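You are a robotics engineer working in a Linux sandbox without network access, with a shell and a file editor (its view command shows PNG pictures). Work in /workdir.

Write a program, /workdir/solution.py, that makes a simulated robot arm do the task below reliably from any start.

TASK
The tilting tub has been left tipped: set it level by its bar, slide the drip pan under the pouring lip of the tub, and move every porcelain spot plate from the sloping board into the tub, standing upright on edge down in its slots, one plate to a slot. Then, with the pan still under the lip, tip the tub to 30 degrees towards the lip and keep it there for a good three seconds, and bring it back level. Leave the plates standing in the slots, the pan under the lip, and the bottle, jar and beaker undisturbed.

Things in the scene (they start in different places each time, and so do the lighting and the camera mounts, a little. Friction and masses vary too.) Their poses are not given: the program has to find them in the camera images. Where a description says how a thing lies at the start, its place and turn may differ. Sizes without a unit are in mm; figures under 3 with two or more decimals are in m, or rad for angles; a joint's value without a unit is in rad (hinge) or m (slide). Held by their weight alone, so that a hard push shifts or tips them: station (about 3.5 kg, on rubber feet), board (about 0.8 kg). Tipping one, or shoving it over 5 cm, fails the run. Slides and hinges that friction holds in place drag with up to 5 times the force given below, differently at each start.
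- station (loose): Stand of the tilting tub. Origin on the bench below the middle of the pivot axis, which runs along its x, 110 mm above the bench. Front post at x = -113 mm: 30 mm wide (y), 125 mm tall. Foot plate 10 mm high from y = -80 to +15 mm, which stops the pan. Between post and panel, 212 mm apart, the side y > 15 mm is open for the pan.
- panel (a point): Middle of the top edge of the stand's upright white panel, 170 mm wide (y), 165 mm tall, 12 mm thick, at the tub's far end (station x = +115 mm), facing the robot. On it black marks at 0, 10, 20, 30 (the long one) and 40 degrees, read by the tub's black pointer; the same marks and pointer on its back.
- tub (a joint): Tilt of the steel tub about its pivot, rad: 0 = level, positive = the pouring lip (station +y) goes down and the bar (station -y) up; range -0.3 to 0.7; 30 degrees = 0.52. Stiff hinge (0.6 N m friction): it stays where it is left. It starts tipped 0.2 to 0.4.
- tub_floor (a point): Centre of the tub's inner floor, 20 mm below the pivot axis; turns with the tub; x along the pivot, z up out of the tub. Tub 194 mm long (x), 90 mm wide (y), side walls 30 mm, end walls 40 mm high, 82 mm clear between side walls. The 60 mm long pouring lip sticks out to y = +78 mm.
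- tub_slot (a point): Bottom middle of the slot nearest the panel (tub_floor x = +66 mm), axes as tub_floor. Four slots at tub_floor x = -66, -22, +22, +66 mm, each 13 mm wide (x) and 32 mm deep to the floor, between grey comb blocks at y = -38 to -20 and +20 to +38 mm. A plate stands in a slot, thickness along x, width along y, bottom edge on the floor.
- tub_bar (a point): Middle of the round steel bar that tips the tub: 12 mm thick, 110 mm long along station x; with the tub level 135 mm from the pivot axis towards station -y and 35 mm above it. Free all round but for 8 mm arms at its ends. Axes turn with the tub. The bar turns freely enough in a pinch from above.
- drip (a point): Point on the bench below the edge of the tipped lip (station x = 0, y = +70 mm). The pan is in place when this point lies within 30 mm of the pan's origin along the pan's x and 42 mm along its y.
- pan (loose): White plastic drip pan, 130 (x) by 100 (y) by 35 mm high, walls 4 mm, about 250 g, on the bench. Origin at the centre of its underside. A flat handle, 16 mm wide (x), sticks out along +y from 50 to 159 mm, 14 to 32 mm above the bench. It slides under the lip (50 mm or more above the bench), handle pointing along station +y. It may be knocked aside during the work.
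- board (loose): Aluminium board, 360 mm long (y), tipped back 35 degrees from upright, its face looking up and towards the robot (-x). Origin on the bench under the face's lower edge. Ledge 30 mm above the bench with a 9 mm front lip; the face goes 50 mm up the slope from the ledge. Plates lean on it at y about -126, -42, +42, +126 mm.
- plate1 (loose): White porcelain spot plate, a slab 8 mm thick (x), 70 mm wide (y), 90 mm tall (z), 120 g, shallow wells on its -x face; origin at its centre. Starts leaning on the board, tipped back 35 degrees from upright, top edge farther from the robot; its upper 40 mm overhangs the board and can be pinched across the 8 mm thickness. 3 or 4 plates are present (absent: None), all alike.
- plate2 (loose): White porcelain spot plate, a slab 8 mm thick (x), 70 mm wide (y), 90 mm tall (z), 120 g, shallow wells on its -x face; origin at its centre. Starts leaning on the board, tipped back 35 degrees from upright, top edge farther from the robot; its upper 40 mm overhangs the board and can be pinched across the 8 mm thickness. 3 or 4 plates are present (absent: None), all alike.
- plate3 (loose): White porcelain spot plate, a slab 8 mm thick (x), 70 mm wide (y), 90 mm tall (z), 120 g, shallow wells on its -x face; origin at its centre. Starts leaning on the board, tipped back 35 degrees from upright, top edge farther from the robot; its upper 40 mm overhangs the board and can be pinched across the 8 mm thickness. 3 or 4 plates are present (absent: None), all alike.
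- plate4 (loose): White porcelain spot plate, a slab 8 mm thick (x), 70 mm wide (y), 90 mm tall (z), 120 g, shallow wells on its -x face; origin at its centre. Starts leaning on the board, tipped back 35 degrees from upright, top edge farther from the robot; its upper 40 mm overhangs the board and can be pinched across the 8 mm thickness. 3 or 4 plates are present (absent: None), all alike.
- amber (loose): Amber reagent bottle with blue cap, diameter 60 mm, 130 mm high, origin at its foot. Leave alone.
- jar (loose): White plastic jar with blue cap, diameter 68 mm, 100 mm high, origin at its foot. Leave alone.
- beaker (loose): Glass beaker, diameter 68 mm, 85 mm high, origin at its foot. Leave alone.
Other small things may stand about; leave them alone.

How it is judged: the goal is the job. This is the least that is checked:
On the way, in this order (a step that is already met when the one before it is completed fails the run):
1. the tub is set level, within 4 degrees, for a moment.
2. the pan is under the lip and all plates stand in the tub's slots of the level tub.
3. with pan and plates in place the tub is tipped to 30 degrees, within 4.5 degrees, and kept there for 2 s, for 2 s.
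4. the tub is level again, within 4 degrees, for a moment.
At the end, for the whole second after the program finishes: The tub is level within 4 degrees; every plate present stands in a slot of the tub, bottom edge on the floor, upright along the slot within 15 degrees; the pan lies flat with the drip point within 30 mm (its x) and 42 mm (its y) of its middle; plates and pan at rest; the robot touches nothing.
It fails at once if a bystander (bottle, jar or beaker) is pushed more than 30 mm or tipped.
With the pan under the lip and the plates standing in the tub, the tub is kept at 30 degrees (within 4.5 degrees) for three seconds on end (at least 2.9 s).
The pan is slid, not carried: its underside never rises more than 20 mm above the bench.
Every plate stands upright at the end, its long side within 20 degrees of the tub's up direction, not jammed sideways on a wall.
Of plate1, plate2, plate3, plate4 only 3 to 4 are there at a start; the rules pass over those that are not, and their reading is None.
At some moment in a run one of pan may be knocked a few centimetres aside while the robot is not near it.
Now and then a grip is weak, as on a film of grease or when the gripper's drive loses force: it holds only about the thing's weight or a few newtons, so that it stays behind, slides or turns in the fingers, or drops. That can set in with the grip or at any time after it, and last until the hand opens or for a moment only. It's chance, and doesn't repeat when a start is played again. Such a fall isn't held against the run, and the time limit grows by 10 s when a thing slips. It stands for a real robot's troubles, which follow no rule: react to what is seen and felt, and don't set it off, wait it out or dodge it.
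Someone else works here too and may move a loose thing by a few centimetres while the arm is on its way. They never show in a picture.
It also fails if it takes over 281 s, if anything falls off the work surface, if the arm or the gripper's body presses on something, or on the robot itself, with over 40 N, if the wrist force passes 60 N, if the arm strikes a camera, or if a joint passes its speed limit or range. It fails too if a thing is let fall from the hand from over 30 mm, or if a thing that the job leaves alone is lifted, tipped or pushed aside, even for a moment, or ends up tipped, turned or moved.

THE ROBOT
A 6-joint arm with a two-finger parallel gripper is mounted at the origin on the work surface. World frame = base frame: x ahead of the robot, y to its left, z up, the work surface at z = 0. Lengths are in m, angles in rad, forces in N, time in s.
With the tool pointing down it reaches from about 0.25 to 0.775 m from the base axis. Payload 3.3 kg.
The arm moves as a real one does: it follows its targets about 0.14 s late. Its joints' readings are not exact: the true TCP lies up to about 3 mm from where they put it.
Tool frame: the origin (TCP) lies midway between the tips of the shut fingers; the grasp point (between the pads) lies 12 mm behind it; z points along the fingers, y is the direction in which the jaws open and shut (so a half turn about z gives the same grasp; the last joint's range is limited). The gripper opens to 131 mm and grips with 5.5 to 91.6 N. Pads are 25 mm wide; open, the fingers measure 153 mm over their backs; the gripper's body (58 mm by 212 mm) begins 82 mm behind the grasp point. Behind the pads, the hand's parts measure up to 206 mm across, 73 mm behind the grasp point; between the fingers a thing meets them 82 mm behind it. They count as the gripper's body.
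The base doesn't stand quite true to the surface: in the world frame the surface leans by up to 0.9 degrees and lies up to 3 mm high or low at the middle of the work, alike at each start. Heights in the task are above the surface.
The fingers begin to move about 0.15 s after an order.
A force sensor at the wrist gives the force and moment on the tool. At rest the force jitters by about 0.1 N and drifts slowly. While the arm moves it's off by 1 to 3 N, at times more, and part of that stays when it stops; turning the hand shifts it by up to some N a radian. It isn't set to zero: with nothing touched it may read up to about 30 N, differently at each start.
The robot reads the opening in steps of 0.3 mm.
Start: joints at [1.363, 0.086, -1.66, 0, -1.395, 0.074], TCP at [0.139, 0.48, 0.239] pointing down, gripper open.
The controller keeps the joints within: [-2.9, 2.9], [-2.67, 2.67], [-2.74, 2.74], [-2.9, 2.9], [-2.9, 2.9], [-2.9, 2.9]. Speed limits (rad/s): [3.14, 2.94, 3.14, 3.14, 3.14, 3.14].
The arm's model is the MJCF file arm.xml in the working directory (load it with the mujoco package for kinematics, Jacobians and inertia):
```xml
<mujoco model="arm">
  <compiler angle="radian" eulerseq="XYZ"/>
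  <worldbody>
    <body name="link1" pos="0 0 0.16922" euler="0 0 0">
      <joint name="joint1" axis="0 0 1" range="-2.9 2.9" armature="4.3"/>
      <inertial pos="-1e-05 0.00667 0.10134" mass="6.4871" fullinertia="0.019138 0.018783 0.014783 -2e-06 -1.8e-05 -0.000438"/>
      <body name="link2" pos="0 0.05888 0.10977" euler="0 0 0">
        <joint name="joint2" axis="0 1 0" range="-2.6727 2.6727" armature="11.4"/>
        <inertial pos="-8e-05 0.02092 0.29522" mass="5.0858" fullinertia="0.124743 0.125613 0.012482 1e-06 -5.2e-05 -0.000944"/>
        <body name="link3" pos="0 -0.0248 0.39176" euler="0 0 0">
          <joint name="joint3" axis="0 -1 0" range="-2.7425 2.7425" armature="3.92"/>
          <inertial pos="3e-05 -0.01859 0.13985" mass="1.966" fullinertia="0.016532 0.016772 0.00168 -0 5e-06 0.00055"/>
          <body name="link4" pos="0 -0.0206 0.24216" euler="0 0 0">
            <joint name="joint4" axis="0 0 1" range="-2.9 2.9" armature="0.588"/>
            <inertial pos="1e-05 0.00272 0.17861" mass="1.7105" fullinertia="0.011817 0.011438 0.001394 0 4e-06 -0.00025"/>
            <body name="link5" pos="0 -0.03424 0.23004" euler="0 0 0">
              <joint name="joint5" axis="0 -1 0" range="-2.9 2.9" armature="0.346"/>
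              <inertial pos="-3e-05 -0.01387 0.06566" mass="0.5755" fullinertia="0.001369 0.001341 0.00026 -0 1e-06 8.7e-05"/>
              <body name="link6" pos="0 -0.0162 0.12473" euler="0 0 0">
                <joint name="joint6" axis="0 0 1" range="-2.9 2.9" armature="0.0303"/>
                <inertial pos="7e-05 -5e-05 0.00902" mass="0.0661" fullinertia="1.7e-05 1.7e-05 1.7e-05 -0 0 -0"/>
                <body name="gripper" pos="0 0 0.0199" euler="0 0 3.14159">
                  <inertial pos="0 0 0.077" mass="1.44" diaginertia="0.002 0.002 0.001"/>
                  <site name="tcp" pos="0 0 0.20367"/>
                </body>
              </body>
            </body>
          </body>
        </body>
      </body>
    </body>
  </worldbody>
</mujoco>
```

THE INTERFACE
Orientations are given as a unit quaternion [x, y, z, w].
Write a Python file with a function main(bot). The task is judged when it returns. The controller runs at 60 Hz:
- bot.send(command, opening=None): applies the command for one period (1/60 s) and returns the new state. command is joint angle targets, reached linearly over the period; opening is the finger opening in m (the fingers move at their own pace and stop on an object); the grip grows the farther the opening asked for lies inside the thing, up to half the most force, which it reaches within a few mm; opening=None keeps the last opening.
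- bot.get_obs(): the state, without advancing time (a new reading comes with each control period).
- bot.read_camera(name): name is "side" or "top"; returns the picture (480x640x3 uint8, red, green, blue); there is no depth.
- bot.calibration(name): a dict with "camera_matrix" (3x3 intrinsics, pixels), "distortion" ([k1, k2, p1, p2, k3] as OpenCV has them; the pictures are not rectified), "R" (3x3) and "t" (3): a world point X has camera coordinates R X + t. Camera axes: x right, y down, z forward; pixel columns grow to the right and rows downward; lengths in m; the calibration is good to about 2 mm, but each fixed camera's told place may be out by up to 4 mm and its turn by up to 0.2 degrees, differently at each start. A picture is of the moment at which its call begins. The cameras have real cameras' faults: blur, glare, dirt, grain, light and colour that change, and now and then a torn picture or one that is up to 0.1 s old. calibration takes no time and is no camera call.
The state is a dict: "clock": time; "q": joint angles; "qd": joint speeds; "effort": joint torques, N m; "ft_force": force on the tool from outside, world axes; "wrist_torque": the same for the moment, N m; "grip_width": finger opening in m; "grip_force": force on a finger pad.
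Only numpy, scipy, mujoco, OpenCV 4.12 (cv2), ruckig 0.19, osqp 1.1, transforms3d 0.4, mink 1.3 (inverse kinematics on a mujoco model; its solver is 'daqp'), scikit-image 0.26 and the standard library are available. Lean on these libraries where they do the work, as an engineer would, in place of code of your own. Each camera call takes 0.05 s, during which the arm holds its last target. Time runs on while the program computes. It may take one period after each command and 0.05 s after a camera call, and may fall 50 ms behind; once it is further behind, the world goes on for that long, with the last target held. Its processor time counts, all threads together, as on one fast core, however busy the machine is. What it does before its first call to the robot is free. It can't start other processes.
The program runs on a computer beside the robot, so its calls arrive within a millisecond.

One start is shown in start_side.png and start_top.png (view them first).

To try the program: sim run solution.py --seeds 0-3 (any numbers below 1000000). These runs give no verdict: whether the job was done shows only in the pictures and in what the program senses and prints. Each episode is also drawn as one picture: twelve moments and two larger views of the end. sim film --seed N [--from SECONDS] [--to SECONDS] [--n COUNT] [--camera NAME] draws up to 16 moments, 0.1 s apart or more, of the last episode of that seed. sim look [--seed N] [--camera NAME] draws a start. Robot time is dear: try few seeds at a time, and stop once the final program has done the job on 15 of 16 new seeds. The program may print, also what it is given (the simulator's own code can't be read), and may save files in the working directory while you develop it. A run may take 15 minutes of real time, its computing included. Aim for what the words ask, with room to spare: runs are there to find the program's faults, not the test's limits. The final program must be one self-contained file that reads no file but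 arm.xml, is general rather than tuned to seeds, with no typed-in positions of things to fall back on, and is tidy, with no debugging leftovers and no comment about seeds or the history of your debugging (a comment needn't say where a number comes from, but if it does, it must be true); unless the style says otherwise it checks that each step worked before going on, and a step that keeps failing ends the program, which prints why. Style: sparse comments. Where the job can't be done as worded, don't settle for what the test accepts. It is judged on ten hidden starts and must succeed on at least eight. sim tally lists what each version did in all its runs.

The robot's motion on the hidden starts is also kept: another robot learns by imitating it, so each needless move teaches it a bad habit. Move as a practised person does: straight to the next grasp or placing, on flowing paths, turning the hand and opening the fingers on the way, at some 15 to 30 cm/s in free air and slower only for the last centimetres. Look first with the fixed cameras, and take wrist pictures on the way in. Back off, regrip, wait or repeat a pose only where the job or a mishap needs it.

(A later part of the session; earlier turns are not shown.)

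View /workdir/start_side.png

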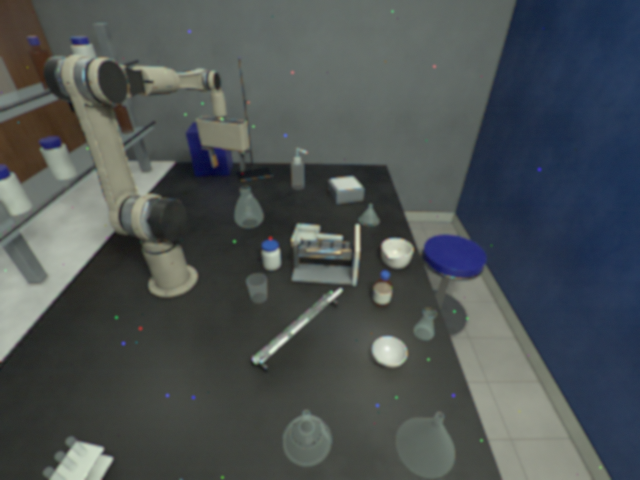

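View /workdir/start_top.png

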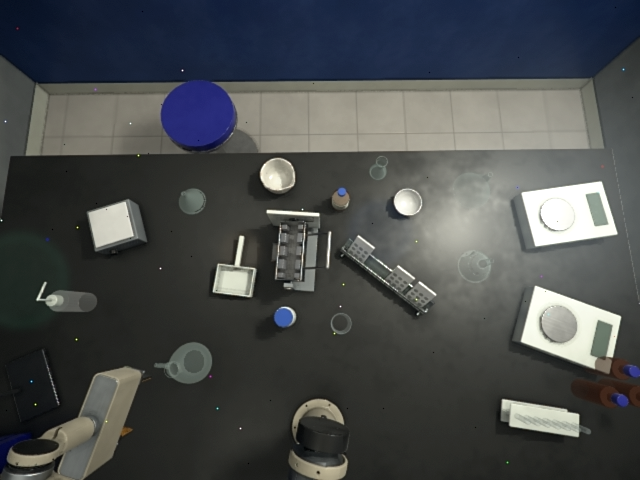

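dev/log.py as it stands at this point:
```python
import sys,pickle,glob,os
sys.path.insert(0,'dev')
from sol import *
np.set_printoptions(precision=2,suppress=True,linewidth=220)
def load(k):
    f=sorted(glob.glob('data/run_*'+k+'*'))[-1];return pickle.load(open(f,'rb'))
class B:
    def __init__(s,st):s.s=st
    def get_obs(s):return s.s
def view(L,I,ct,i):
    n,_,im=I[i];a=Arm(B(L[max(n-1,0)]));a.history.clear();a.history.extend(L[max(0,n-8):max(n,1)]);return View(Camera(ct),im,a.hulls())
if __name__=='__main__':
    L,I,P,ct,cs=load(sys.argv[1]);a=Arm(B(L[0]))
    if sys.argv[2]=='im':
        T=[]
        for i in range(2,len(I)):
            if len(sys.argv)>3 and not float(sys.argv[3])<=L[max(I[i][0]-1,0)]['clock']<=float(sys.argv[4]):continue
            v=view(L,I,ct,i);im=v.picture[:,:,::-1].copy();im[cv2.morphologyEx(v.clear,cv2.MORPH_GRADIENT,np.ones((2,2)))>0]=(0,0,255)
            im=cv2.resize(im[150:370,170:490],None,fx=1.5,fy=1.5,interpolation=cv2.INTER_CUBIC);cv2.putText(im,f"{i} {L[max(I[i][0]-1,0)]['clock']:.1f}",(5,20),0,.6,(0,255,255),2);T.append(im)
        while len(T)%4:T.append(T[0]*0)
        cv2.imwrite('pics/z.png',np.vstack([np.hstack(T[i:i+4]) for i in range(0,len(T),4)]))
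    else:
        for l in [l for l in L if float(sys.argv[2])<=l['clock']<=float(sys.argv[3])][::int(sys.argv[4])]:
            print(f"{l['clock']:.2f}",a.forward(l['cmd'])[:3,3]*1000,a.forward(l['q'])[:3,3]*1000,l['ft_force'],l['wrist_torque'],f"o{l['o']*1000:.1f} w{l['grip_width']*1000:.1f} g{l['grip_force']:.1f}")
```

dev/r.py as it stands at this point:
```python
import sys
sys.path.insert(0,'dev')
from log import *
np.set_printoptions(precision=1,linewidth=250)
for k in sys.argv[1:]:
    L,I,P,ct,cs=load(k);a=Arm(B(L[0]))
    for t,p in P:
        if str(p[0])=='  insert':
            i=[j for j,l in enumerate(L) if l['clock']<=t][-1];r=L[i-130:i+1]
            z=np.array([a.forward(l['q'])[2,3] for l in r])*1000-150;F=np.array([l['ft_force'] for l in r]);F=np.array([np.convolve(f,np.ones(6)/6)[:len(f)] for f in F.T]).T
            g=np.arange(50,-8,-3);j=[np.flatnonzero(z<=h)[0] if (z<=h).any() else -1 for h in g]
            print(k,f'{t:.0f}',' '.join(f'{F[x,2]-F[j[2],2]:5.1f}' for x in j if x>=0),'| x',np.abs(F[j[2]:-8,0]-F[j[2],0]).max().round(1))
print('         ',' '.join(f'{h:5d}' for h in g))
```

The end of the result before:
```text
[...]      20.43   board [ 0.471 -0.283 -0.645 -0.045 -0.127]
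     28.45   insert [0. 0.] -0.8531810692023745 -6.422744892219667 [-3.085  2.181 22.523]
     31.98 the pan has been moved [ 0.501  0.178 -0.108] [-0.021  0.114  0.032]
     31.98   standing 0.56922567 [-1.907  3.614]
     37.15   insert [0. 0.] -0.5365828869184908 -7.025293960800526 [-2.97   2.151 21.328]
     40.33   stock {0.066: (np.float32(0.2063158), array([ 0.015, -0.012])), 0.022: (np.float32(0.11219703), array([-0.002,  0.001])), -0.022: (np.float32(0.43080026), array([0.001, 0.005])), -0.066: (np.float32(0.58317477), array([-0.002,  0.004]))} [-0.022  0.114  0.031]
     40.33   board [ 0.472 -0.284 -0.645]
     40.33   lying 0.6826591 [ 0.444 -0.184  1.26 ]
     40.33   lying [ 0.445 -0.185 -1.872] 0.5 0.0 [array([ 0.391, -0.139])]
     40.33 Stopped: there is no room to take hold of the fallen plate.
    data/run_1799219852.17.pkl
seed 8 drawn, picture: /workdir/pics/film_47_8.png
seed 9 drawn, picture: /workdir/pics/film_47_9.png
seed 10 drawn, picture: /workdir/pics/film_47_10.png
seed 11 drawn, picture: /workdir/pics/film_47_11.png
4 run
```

```bash
cd /workdir; python - <<'E'
import sys
sys.path.insert(0,'dev')
from log import *
T=[]
for k,tt in (('862.09',51.6),('923.14',41.6),('862.52',50.2),('852.17',40.3)):
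    L,I,P,ct,cs=load(k)
    im=[im for n,c,im in I if c=='top' and L[max(n-1,0)]['clock']<tt+.05][-1]
    T.append(cv2.resize(im[190:350,230:440,::-1],None,fx=4.5,fy=4.5,interpolation=cv2.INTER_CUBIC))
cv2.imwrite('pics/z.png',np.vstack([np.hstack(T[:2]),np.hstack(T[2:])]))
E
```

View /workdir/pics/z.png

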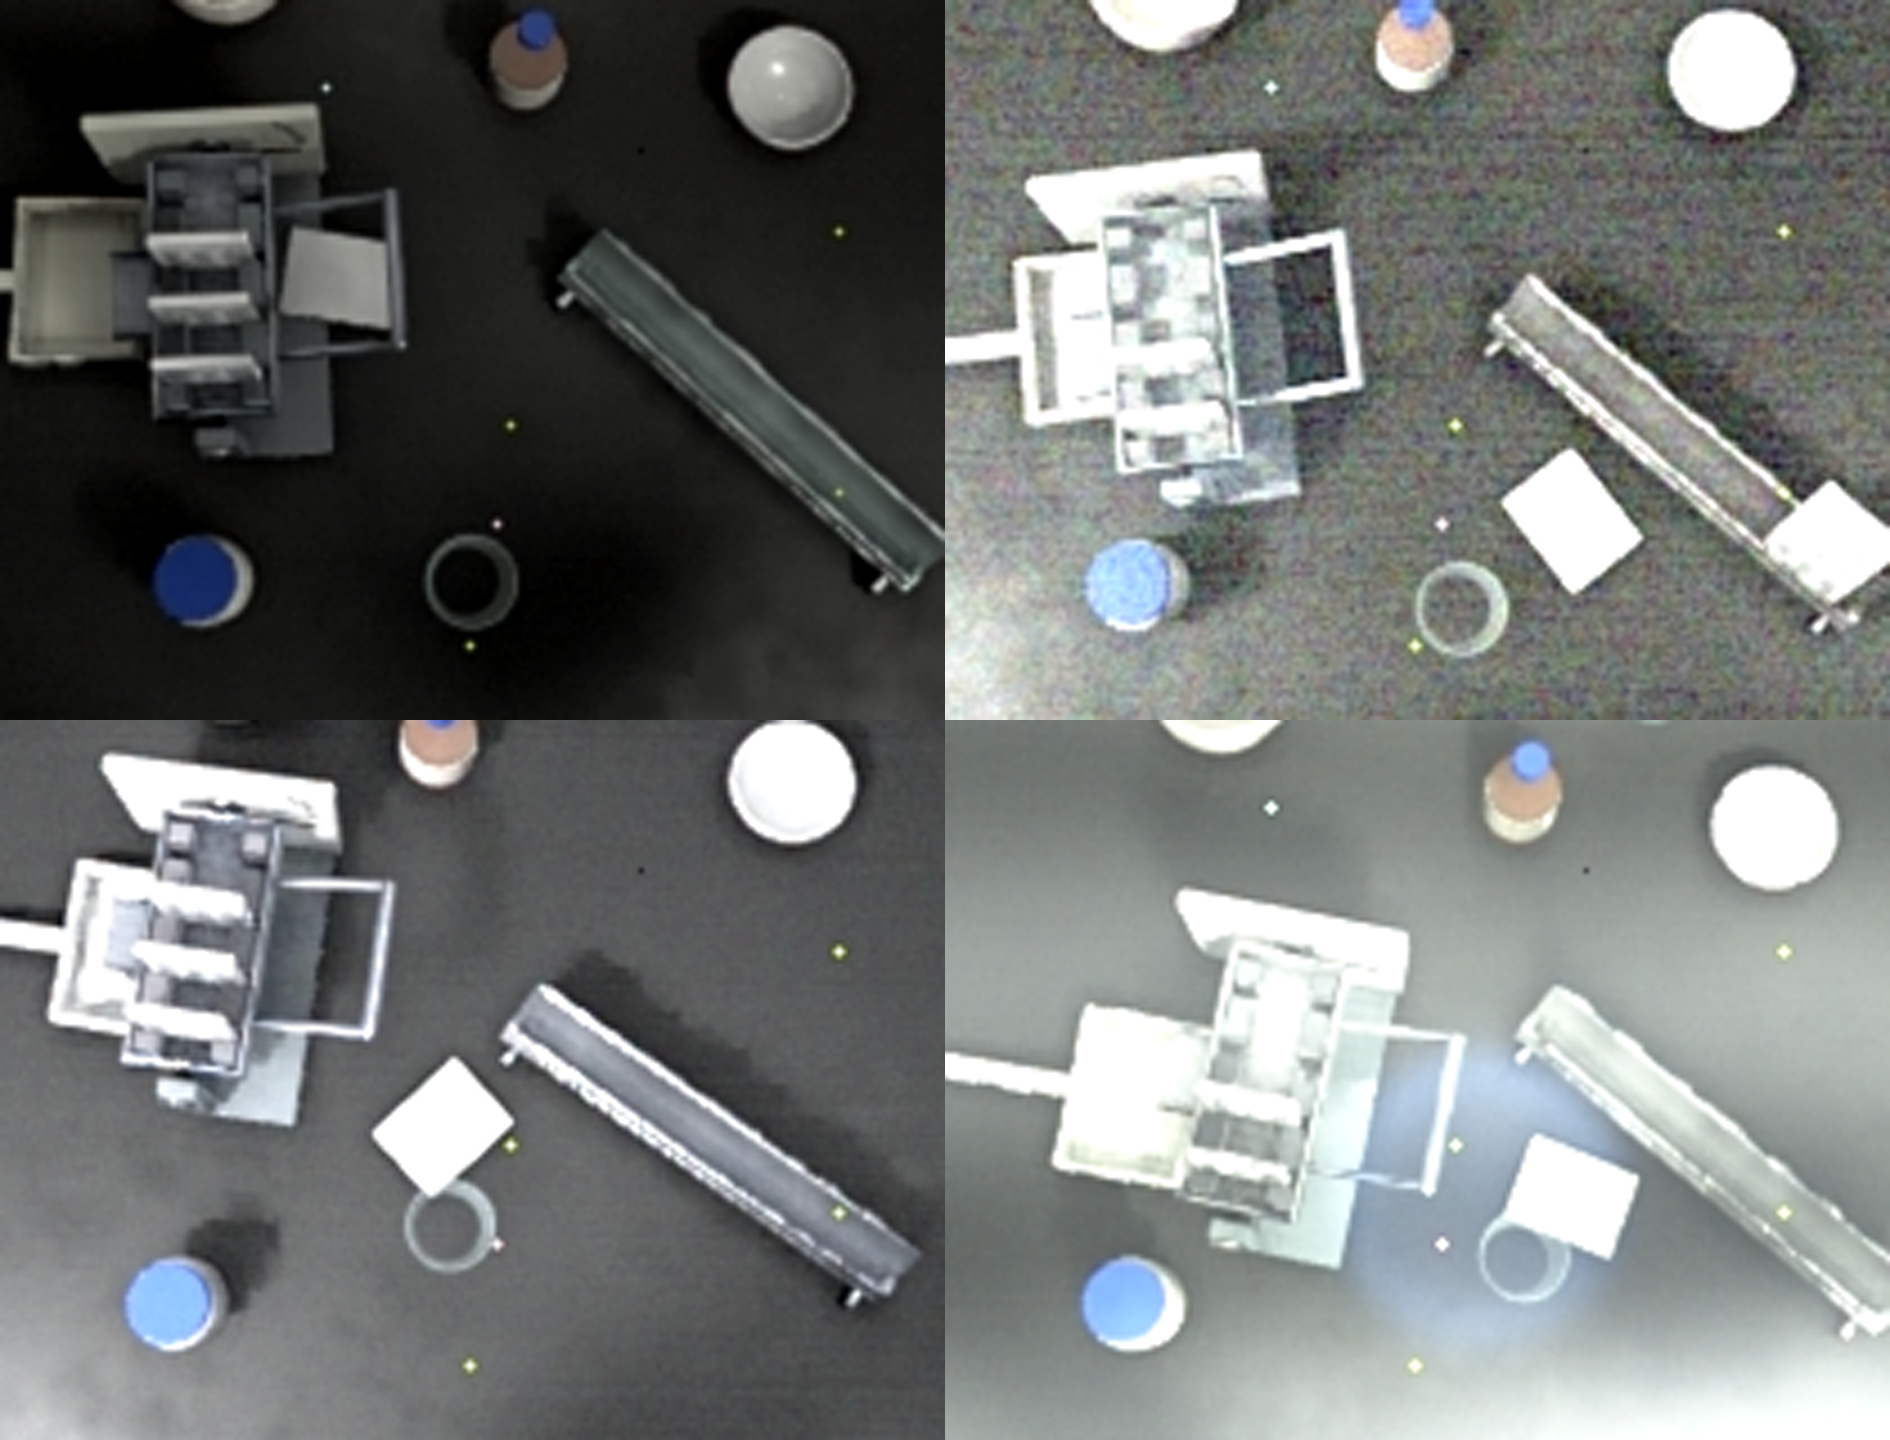

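```bash
cd /workdir; cat > dev/r.py <<'E'
import sys
sys.path.insert(0,'dev')
from log import *
np.set_printoptions(precision=2,linewidth=250)
def feats(v,st,x,filled):
    T=slot_pose(st,x);g=cv2.GaussianBlur(v.grey,(3,3),.5)
    def samp(P):
        uv=v.camera.project(P).astype(np.float32);return cv2.remap(g,uv[...,0].reshape(-1,1),uv[...,1].reshape(-1,1),cv2.INTER_LINEAR).reshape(P.shape[:-1])
    white=np.median(samp(apply(planar(st),grid((.115,),np.linspace(-.07,.07,15),(.165,)))))
    P=np.array([apply(T@shift(dx,dy),grid((0,),np.linspace(-.029,.029,12),(.045,))) for dx in np.arange(-.01,.0101,.002) for dy in (-.004,0,.004,.008)])
    b=np.sort(samp(P),1)[:,1].max()/white
    return b
for k in ('079.48','078.97','076.58','745.52','750.20','749.16','752.23','862.09','923.14','862.52','852.17'):
    L,I,P,ct,cs=load(k);v=view(L,I,ct,0);st=[p[0] for t,p in P if isinstance(p[0],np.ndarray)][0].copy();st[3]=0
    ins=[t for t,p in P if str(p[0])=='  insert' and np.ravel(p[2])[-1]<8];pos=[];neg=[]
    for i,(n,c,im) in enumerate(I):
        t=L[max(n-1,0)]['clock']
        if c!='top' or t<13 or (k=='923.14' and t>80):continue
        v=view(L,I,ct,i)
        if v.visible(station_edges(st)[:,:3]).mean()<.9:continue
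        st=v.fit(station_things,v.search(station_edges,[st],.04)[0][1],STATION_STEPS)[0];st[3]=0
        m=sum(u<t for u in ins)
        for j,x in enumerate(SLOTS[::-1]):(pos if j<m else neg).append(feats(v,st,x,0))
    print(k,'full',np.percentile(pos,[0,20,100]),'empty',np.percentile(neg,[0,80,100]))
for f in sorted(glob.glob('data/start_*')):
    d=pickle.load(open(f,'rb'));im=np.median(d['top'][:3],0).astype(np.uint8);V=View(Camera(d['cal_top']),im,[])
    r,g,b=cv2.blur(im,(3,3)).astype(np.float32).transpose(2,0,1);c=(b-r)/(b+30);c-=np.median(c[170:350,180:480])
    _,_,S,C=cv2.connectedComponentsWithStats((c>.17).astype(np.uint8));print([(V.camera.unproject(p,.1)[:2].round(2).tolist(),int(s[4])) for p,s in zip(C,S) if 20<s[4]<800 and V.camera.unproject(p,.1)[0]>.15 and np.hypot(*V.camera.unproject(p,.1)[:2])<.9],beaker(V))
E
python dev/r.py
```

```text
079.48 full [1.05 1.06 1.1 ] empty [0.56 0.6  0.61]
078.97 full [0.82 0.97 1.1 ] empty [0.35 0.39 0.4 ]
076.58 full [0.98 0.98 1.  ] empty [0.45 0.69 0.7 ]
745.52 full [0.64 0.77 1.19] empty [0.37 0.54 0.59]
750.20 full [0.66 0.98 1.4 ] empty [0.37 0.48 0.59]
749.16 full [0.78 0.95 1.08] empty [0.34 0.58 0.61]
752.23 full [0.97 0.97 0.99] empty [0.41 0.61 0.65]
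862.09 full [0.51 0.63 1.12] empty [0.26 0.47 0.63]
923.14 full [0.97 1.   1.  ] empty [0.57 0.79 0.88]
862.52 full [1. 1. 1.] empty [0.49 0.59 0.69]
852.17 full [0.85 0.97 1.01] empty [0.54 0.95 1.  ]
[([0.75, -0.06], 79), ([0.38, 0.12], 350)] [array([ 0.37, -0.13])]
[([0.8, -0.08], 84), ([0.34, 0.12], 347)] [array([ 0.32, -0.06])]
[([0.84, -0.05], 85), ([0.37, 0.14], 354)] [array([ 0.38, -0.09])]
[([0.83, -0.04], 91), ([0.39, 0.11], 348)] [array([ 0.41, -0.07])]
[([0.77, -0.05], 72), ([0.33, 0.16], 317)] [array([ 0.37, -0.06])]
[([0.8, -0.07], 75), ([0.34, 0.15], 318)] [array([ 0.4 , -0.05])]
[([0.78, -0.04], 91), ([0.37, 0.18], 348)] [array([ 0.38, -0.09])]
[([0.8, -0.13], 81), ([0.4, 0.1], 364), ([0.45, -0.76], 21)] [array([ 0.34, -0.11])]
[([0.81, -0.08], 64), ([0.37, 0.16], 286)] [array([ 0.34, -0.08])]
[([0.78, -0.13], 76), ([0.35, 0.12], 350)] [array([ 0.35, -0.08])]
[([0.8, -0.06], 85), ([0.36, 0.14], 338), ([0.16, 0.88], 57)] [array([ 0.38, -0.09])]
[([0.79, -0.04], 87), ([0.32, 0.15], 331)] [array([ 0.39, -0.06])]
[([0.78, -0.13], 59), ([0.34, 0.16], 269)] [array([ 0.39, -0.14])]
[([0.8, -0.07], 77), ([0.35, 0.11], 307)] [array([ 0.39, -0.11])]
[([0.8, -0.05], 61), ([0.32, 0.18], 365)] [array([ 0.35, -0.07])]
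[([0.81, -0.13], 79), ([0.34, 0.12], 355)] [array([ 0.41, -0.09])]
[([0.76, -0.05], 79), ([0.48, -0.15], 21), ([0.39, 0.18], 358)] [array([ 0.37, -0.09])]
[([0.83, -0.08], 84), ([0.36, 0.16], 334)] [array([ 0.35, -0.08])]
[([0.8, -0.12], 78), ([0.33, 0.14], 355)] [array([ 0.39, -0.07])]
[([0.77, -0.06], 76), ([0.38, 0.12], 337), ([0.15, 0.87], 37)] [array([ 0.37, -0.11])]
[([0.75, -0.09], 71), ([0.35, 0.14], 362)] [array([ 0.4 , -0.14])]
[([0.8, -0.06], 81), ([0.39, 0.17], 304)] [array([ 0.4 , -0.14])]
[([0.76, -0.09], 87), ([0.37, 0.13], 387)] [array([ 0.36, -0.12])]
[([0.76, -0.05], 70), ([0.34, 0.14], 357)] [array([ 0.38, -0.07])]
```

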